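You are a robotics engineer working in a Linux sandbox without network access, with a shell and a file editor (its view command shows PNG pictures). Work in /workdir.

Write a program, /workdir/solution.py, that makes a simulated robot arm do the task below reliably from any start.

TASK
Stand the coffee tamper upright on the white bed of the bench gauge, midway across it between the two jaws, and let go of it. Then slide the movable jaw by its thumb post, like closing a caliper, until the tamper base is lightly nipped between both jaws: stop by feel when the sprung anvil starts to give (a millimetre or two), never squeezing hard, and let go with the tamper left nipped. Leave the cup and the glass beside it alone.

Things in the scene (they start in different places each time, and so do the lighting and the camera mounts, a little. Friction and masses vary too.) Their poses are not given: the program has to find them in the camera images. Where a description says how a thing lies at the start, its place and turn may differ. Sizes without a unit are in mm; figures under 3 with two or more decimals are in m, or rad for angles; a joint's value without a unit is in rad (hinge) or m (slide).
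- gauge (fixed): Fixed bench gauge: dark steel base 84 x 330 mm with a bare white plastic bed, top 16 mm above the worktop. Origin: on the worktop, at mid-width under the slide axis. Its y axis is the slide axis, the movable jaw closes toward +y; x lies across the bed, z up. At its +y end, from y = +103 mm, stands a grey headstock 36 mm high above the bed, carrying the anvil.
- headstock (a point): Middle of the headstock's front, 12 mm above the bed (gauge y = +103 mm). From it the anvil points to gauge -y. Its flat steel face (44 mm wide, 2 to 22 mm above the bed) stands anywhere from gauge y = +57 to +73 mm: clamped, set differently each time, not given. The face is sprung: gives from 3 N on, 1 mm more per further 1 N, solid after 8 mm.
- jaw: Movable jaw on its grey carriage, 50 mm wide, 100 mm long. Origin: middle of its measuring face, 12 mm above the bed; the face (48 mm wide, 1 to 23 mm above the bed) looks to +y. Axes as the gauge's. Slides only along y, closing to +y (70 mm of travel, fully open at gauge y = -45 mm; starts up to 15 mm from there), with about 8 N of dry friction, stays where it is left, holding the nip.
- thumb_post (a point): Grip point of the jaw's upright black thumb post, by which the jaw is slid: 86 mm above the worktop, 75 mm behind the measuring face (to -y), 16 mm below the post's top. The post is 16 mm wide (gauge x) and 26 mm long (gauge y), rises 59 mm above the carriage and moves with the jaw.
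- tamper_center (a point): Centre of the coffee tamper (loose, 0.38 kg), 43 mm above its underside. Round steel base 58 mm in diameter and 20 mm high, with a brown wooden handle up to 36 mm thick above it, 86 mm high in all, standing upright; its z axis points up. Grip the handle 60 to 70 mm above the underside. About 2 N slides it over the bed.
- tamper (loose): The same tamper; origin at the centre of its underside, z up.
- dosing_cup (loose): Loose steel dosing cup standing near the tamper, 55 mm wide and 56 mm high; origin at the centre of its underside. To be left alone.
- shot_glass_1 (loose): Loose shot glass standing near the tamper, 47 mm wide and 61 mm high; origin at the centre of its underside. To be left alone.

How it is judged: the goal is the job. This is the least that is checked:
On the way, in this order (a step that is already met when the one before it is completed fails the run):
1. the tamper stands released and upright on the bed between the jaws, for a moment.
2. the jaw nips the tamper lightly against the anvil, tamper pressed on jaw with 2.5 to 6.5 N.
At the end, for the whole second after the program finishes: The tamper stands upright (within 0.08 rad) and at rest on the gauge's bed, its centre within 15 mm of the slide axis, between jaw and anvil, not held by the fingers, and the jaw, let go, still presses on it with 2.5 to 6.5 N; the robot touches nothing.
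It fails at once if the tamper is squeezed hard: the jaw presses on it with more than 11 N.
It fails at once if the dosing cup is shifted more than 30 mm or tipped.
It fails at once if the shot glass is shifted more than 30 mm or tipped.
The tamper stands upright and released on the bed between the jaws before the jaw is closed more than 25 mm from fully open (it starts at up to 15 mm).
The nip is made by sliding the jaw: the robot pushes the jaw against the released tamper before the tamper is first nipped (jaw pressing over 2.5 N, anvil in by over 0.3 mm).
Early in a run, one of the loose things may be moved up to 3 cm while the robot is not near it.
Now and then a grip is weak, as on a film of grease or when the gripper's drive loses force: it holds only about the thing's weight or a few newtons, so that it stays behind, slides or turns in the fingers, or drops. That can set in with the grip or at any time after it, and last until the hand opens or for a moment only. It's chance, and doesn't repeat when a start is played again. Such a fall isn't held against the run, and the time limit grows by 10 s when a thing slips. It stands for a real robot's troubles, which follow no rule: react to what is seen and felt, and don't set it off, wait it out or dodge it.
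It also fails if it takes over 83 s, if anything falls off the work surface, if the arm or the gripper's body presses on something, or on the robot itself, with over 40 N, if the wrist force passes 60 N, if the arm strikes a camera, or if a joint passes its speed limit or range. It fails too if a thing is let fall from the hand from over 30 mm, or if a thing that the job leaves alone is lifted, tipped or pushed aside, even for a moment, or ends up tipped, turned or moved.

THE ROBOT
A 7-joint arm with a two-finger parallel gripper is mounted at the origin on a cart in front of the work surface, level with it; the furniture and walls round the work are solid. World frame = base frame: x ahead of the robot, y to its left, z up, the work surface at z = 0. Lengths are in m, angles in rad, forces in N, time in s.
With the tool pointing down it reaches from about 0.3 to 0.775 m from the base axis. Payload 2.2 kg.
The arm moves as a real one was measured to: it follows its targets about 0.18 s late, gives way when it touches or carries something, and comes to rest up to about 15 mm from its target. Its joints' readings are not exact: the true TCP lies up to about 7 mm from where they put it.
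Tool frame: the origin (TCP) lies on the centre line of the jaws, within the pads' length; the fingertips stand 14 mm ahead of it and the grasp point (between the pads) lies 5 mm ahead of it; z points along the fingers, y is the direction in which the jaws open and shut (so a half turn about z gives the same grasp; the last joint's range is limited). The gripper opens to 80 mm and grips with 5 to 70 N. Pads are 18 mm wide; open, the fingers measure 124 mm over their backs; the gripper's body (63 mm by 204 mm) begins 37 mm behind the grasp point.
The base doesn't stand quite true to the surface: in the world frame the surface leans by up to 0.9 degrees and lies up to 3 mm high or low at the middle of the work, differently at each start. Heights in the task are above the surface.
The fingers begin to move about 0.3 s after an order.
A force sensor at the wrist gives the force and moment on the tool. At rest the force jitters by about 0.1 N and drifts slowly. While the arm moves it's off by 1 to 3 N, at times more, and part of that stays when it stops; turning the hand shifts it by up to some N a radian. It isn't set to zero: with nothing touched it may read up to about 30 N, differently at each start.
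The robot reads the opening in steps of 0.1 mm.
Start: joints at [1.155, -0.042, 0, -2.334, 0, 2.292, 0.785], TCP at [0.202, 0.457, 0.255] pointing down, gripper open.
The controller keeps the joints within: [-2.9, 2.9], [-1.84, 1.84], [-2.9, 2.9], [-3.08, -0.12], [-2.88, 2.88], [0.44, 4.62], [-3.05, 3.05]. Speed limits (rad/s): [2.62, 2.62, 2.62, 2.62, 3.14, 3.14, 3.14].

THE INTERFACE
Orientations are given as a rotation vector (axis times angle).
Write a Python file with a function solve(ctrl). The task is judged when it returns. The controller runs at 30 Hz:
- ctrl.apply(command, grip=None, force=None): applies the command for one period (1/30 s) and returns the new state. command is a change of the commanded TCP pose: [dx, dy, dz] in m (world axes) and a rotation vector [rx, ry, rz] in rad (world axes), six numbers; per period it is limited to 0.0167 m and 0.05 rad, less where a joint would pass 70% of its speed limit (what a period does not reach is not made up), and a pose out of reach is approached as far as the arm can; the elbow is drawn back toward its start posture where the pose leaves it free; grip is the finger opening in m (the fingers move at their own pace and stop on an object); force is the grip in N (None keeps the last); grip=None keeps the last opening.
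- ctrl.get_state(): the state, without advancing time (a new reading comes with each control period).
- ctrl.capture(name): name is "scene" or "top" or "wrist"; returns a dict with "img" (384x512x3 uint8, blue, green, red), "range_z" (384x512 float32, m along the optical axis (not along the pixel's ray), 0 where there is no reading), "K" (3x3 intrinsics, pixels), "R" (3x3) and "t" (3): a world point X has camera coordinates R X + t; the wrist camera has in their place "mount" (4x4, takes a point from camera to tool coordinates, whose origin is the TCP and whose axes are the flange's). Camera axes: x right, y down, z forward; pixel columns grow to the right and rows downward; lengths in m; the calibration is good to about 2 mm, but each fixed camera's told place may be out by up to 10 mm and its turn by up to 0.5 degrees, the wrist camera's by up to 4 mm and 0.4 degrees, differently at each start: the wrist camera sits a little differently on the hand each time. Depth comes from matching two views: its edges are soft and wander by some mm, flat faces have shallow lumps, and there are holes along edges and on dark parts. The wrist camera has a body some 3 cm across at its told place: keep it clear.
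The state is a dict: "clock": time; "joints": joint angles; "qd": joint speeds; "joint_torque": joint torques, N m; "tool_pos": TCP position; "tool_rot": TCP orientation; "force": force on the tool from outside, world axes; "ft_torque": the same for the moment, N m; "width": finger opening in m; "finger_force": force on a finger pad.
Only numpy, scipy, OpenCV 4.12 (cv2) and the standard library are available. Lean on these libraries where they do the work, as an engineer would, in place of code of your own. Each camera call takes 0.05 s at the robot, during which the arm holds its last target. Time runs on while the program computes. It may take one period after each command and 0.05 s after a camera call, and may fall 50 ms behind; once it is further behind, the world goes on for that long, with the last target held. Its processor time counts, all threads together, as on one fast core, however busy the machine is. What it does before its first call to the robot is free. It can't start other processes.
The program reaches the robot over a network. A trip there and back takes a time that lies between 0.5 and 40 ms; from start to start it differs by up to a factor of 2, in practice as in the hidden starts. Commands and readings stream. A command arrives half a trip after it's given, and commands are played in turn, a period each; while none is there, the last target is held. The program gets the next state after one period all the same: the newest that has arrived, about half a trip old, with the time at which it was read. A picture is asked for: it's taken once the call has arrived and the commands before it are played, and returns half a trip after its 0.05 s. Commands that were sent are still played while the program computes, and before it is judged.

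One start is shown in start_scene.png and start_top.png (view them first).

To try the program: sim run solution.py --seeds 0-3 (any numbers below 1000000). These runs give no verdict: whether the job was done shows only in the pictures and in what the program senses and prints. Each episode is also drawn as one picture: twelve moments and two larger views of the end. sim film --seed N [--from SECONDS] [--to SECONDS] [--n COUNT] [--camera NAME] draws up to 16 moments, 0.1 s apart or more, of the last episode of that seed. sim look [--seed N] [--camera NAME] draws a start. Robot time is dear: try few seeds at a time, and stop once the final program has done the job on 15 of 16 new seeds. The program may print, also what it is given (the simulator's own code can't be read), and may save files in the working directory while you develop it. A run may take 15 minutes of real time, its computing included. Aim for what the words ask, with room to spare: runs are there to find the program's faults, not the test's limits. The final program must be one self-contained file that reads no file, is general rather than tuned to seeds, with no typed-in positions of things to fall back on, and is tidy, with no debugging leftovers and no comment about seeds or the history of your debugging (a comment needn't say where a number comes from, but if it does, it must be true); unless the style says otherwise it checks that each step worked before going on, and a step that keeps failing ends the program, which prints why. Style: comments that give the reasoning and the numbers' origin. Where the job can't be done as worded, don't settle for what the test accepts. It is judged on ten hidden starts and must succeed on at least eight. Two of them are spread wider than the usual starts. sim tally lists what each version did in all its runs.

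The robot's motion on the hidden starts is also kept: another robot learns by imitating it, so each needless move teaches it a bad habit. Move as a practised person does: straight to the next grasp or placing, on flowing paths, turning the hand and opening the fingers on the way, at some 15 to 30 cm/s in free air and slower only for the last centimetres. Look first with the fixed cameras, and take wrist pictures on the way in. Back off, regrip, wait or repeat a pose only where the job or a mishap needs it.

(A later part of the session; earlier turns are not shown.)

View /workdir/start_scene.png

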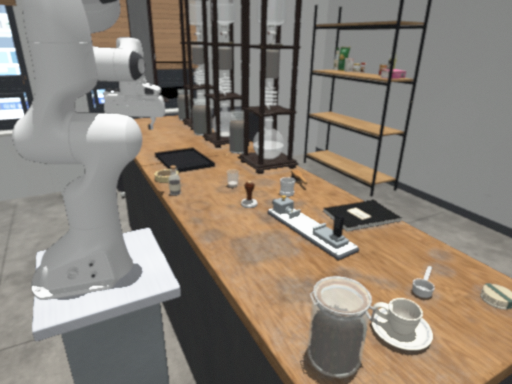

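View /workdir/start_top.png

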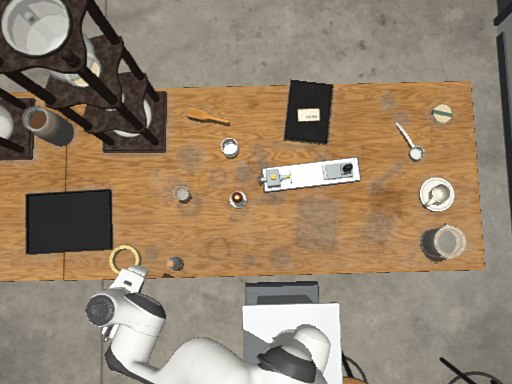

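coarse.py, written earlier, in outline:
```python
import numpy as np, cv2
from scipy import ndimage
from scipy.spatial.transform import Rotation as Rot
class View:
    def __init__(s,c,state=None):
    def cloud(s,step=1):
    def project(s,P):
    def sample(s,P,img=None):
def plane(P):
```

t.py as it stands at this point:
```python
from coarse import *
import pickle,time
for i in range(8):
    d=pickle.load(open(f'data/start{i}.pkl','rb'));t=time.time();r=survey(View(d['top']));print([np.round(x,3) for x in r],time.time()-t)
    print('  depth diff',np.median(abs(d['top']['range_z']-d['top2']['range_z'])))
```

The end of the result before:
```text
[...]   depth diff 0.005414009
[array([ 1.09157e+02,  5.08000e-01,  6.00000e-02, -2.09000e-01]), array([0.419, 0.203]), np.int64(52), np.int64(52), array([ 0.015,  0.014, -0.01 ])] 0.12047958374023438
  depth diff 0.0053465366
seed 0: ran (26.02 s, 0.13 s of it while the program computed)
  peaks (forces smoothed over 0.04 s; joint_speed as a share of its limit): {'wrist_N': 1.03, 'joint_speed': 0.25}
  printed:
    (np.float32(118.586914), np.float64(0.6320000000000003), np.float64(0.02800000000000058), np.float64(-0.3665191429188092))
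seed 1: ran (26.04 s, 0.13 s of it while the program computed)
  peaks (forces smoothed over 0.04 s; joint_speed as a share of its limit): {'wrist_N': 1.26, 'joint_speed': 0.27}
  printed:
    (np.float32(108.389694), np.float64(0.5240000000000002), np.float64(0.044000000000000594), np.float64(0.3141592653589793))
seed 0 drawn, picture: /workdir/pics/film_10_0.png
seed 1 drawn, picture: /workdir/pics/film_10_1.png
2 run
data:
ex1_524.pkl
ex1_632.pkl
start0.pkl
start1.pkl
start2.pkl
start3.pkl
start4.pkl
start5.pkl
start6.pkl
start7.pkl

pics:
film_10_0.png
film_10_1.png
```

```bash
cd /workdir; cat > plot.py <<'E'
import numpy as np,cv2
COL=[(0,0,220),(0,150,0),(220,0,0),(0,140,255),(160,0,160),(0,0,0),(160,160,0)]
def panel(x,ys,title='',W=1500,H=280,yl=None):
    im=np.full((H,W,3),255,'u1');ys=np.array(ys,float).reshape(len(x),-1);x=np.array(x,float)
    lo,hi=yl or (np.nanmin(ys),np.nanmax(ys)+1e-9)
    fx=lambda v:50+(v-x.min())/(np.ptp(x))*(W-60);fy=lambda v:H-20-(v-lo)/(hi-lo)*(H-40)
    def ticks(a,b,n):
        s=(b-a)/n;m=10**np.floor(np.log10(s));s=m*min([k for k in(1,2,5,10) if k*m>=s]);return np.arange(np.ceil(a/s)*s,b,s)
    for t in ticks(x.min(),x.max(),W//50):
        cv2.line(im,(int(fx(t)),20),(int(fx(t)),H-20),(220,)*3);cv2.putText(im,'%g'%round(t,4),(int(fx(t))-8,H-5),0,.4,(0,0,0))
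    for t in ticks(lo,hi,12):
        cv2.line(im,(50,int(fy(t))),(W,int(fy(t))),(220,)*3);cv2.putText(im,'%g'%round(t,4),(2,int(fy(t))+4),0,.4,(0,0,0))
    for i,y in enumerate(ys.T): cv2.polylines(im,[np.c_[fx(x),fy(y)].astype('i4')],False,COL[i%7],1,cv2.LINE_AA)
    cv2.putText(im,title,(60,14),0,.5,(0,0,0));return im
E
cat > t.py <<'E'
from coarse import *
from plot import *
import pickle
rows=[];pl=[]
for n in(632,524):
    log,pics,g,tp=pickle.load(open(f'data/ex1_{n}.pkl','rb'));A=lambda k:np.array([l[k] for l in log]);t=A('clock')
    pl+=[panel(t,(A('tool_pos')-A('cmd'))*1e3,'err',yl=(-20,20)),panel(t,np.degrees((Rot.from_rotvec(A('tool_rot'))*Rot.from_rotvec(A('cr')).inv()).as_rotvec()),'rot',yl=(-3,3)),panel(t,A('force')-A('force')[0],'F')]
    r=[];r2=[]
    for i in((0,2,4) if n==632 else (1,3,6)):
        c,s=pics[i];v=View(c,s);P,_=v.cloud();h=np.zeros(c['img'].shape,'u1');h[c['range_z']>0]=cv2.applyColorMap(np.clip((P[:,2]+.02)/.13*255,0,255).astype('u1'),cv2.COLORMAP_TURBO).reshape(-1,3);r.append(c['img']);r2.append(h);print(c['range_z'][c['range_z']>0].min())
    rows+=[np.hstack(r),np.hstack(r2)]
cv2.imwrite('a.png',np.vstack(rows));cv2.imwrite('b.png',np.vstack(pl))
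E
python t.py
```

View /workdir/a.png

View /workdir/b.png

```text
0.08495741
0.08518542
0.08523125
0.083834894
0.08450675
0.08429604
```

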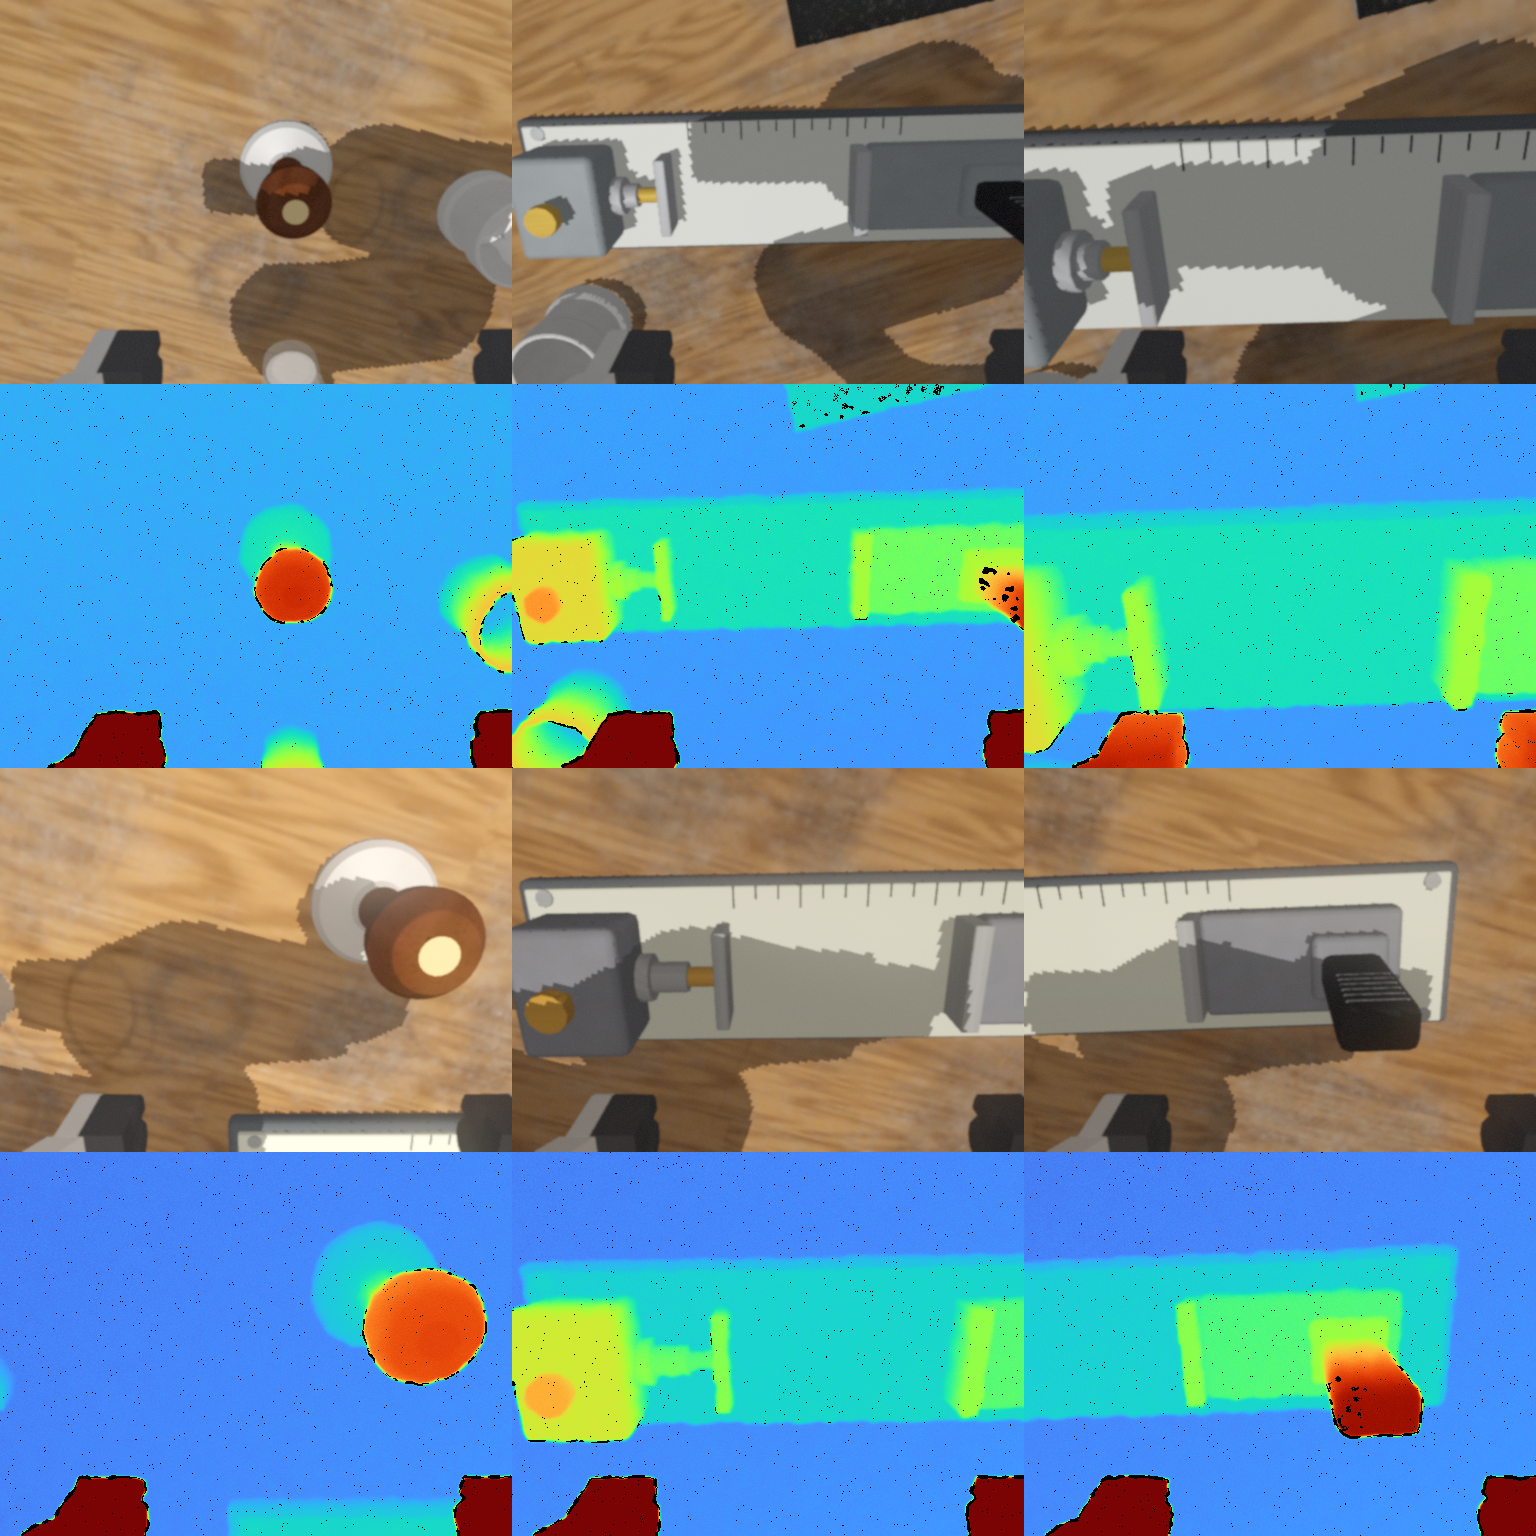

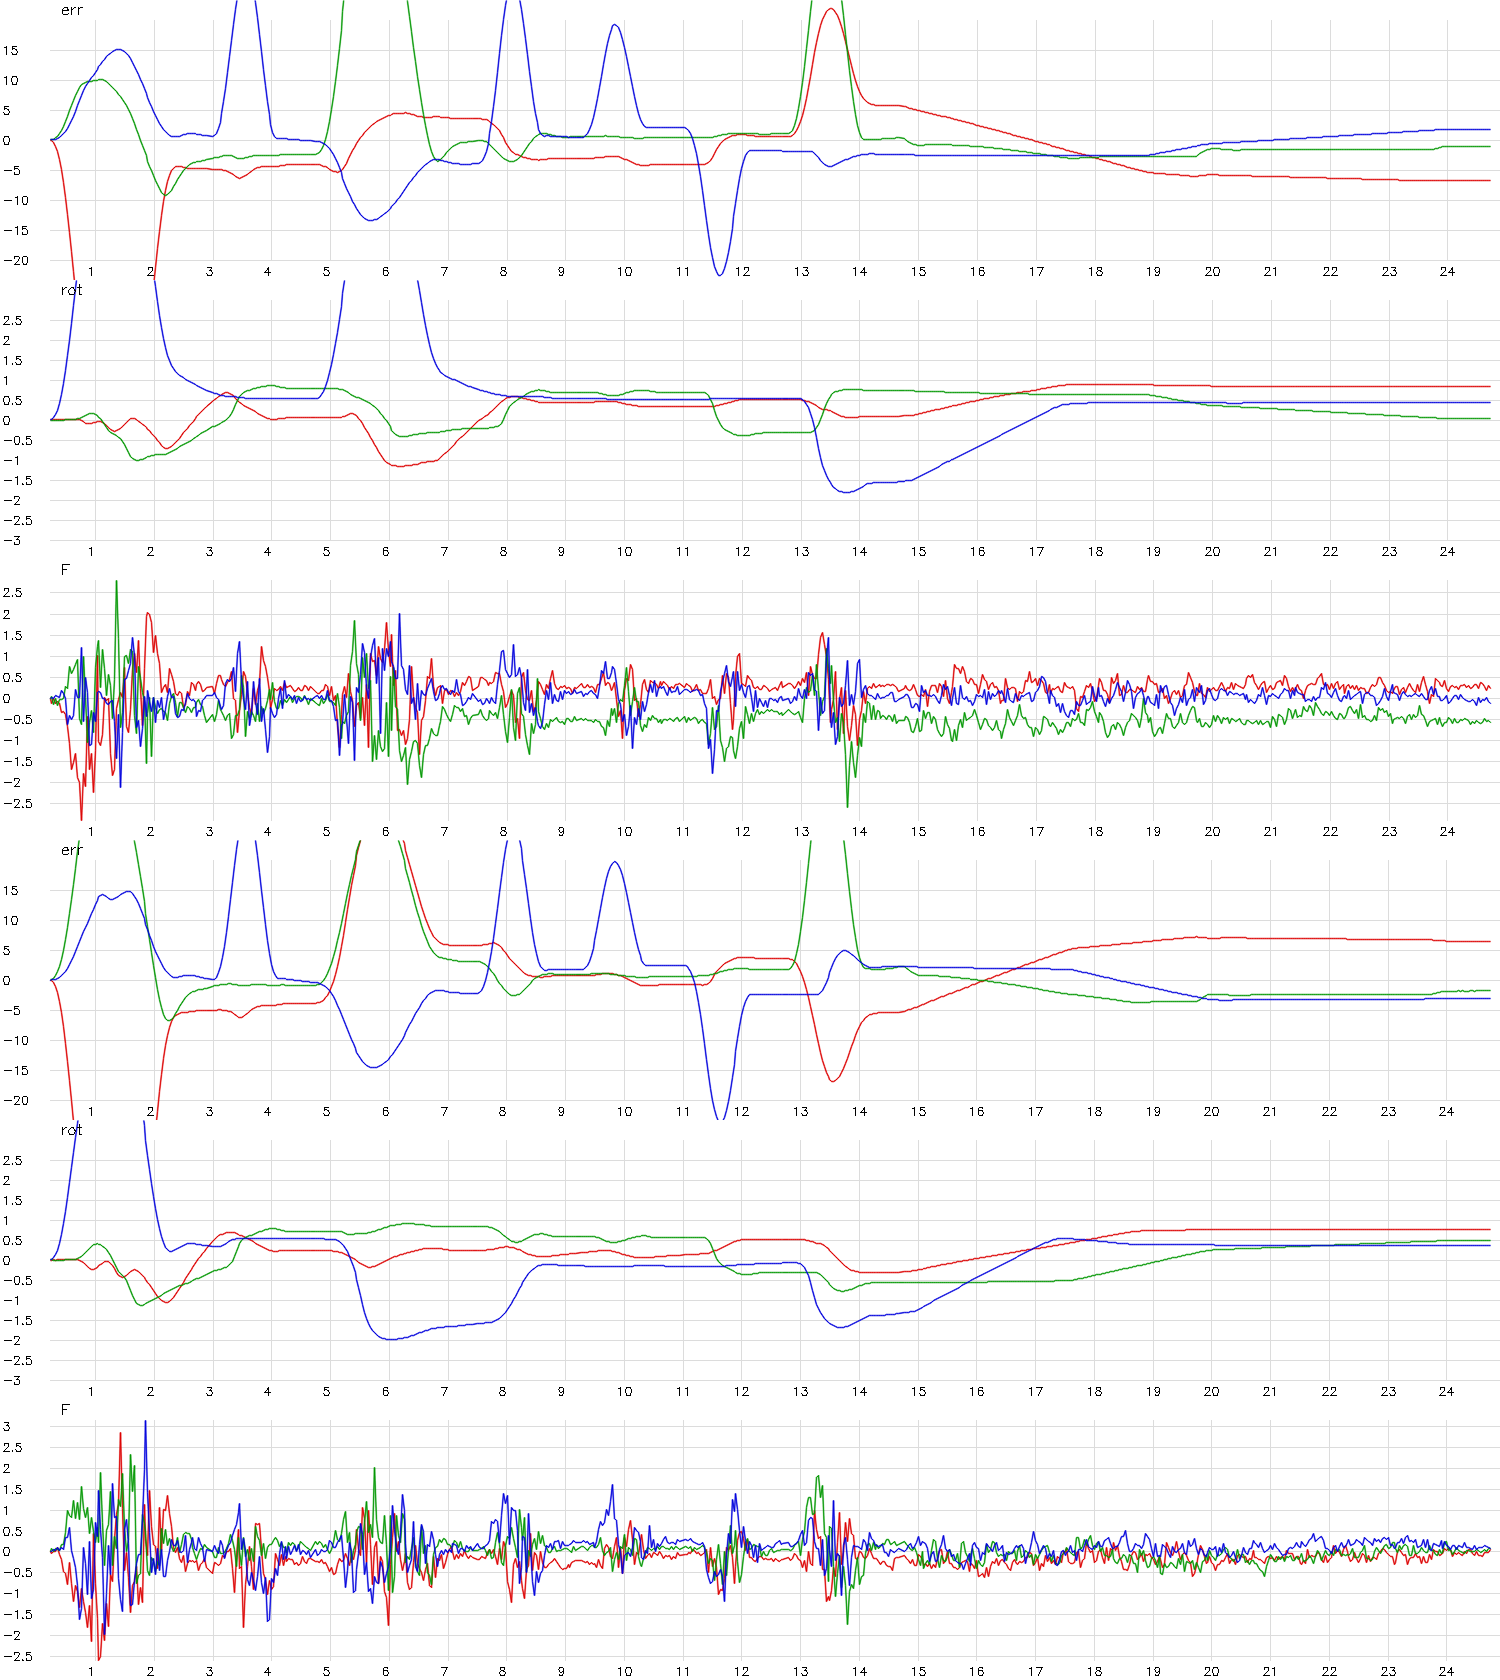

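```bash
cd /workdir; cat > t.py <<'E'
from coarse import *
from plot import *
import pickle
from scipy.signal import lfilter
def scat(x,y,C,xl,yl,s):
    im=np.full((int((yl[1]-yl[0])*s),int((xl[1]-xl[0])*s),3),(255,230,230),'u1')
    for g in range(-400,400,10):
        u=int((g-xl[0])*s);v=int((yl[1]-g)*s);cv2.line(im,(u,0),(u,2000),(200,)*3);cv2.line(im,(0,v),(2000,v),(200,)*3);cv2.putText(im,str(g),(u,10),0,.35,(0,0,200));cv2.putText(im,str(g),(0,v),0,.35,(0,0,200))
    u=((x-xl[0])*s).astype(int);v=((yl[1]-y)*s).astype(int);k=(u>=0)&(v>=0)&(u<im.shape[1])&(v<im.shape[0]);im[v[k],u[k]]=C[k]//2;return im
ims=[];big=[]
for n in(632,524):
    log,pics,g,tp=pickle.load(open(f'data/ex1_{n}.pkl','rb'))
    A=lambda k:np.array([l[k] for l in log])
    c=A('cmd');p=A('tool_pos');res=[]
    for d in range(0,7):
        for a in(.15,.2,.25,.3,.4,.5,1):
            f=lfilter([0]*d+[a],[1,a-1],c-c[0],axis=0)+c[0];res.append((round(np.std(f-p)*1e3,2),d,a))
    print(sorted(res)[:6])
    for i,(c,s) in enumerate(pics):
        v=View(c,s);P,C=v.cloud();pl=plane(P[P[:,2]<np.percentile(P[:,2],20)+.005]);h=P[:,2]-P[:,:2]@pl[:2]-pl[2]
        print(i,pl.round(4),round(pl@[*s['tool_pos'][:2],1],4),end=' ')
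        if i<2:
            k=(h>.078)&(h<.095)&(np.linalg.norm(P[:,:2]-tp,axis=1)<.06);ce=P[k,:2].mean(0);print(ce,tp,np.percentile(h[k],95))
            if i==1: ims.append(scat(np.linalg.norm(P[:,:2]-ce,axis=1)*1e3,h*1e3,C,(0,50),(-5,95),5))
        else:
            print();t=g[3];Q=(P[:,:2]-g[1:3])@np.array([[np.cos(t),-np.sin(t)],[np.sin(t),np.cos(t)]])*1e3
            if n==524 and i in(3,6):
                big.append(scat(Q[:,1],h*1e3,C,(-200,200),(-5,110),4));ims.append(scat(Q[:,0],h*1e3,C,(-50,60),(-5,95),5))
cv2.imwrite('a.png',np.vstack([np.hstack(ims)]+big))
ims=[]
for i in range(8):
    c=pickle.load(open(f'data/start{i}.pkl','rb'))['wrist'];v=View(c,dict(tool_rot=np.zeros(3),tool_pos=np.zeros(3)));P,C=v.cloud();k=P[:,2]<.03;P=P[k]*1e3;C=C[k]
    print(np.array(c['mount'])[:3,3].round(4))
    if i<5:ims.append(np.hstack([scat(P[:,1],P[:,0],C,(-70,70),(-10,25),6),scat(P[:,1],P[:,2],C,(-70,70),(-10,25),6)]))
cv2.imwrite('b.png',np.vstack(ims))
E
python t.py
```

View /workdir/a.png

View /workdir/b.png

```text
[(np.float64(3.67), 4, 0.4), (np.float64(3.67), 6, 1), (np.float64(3.68), 5, 0.5), (np.float64(3.74), 3, 0.25), (np.float64(3.75), 3, 0.3), (np.float64(3.84), 2, 0.2)]
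0 [0.0088 0.002  0.0035] 0.0093 [0.57985598 0.32791033] [0.58155431 0.33296094] 0.08643492174782486
1 [0.0092 0.0021 0.0031] 0.0092 [0.58332908 0.31319372] [0.58155431 0.33296094] 0.0866002871457058
2 [ 0.0064 -0.0003  0.0026] 0.0067 
3 [0.0068 0.0001 0.0023] 0.0066 
4 [0.0063 0.0016 0.0025] 0.0065 
5 [ 0.0071 -0.0003  0.002 ] 0.0065 
6 [ 0.0044 -0.0002  0.0028] 0.0054 
[(np.float64(3.81), 3, 0.25), (np.float64(3.81), 5, 0.5), (np.float64(3.82), 6, 1), (np.float64(3.84), 4, 0.3), (np.float64(3.86), 2, 0.2), (np.float64(3.92), 4, 0.4)]
0 [-0.0059 -0.0123  0.0085] 0.0025 [0.66009129 0.16582233] [0.6224285  0.19306188] 0.08649473403459616
1 [-0.0053 -0.013   0.0081] 0.0024 [0.66067972 0.16786311] [0.6224285  0.19306188] 0.08667343912562336
2 [-0.0084 -0.0127  0.0082] 0.0032 
3 [-0.0084 -0.0103  0.008 ] 0.003 
4 [-0.009  -0.009   0.0081] 0.0029 
5 [-0.0083 -0.0106  0.0079] 0.003 
6 [-0.0111 -0.0127  0.0082] 0.0028 
[ 0.0691 -0.0132 -0.0783]
[ 0.0691 -0.0132 -0.0783]
[ 0.0691 -0.0132 -0.0783]
[ 0.0691 -0.0132 -0.0783]
[ 0.0691 -0.0132 -0.0783]
[ 0.0691 -0.0132 -0.0783]
[ 0.0691 -0.0132 -0.0783]
[ 0.0691 -0.0132 -0.0783]
```

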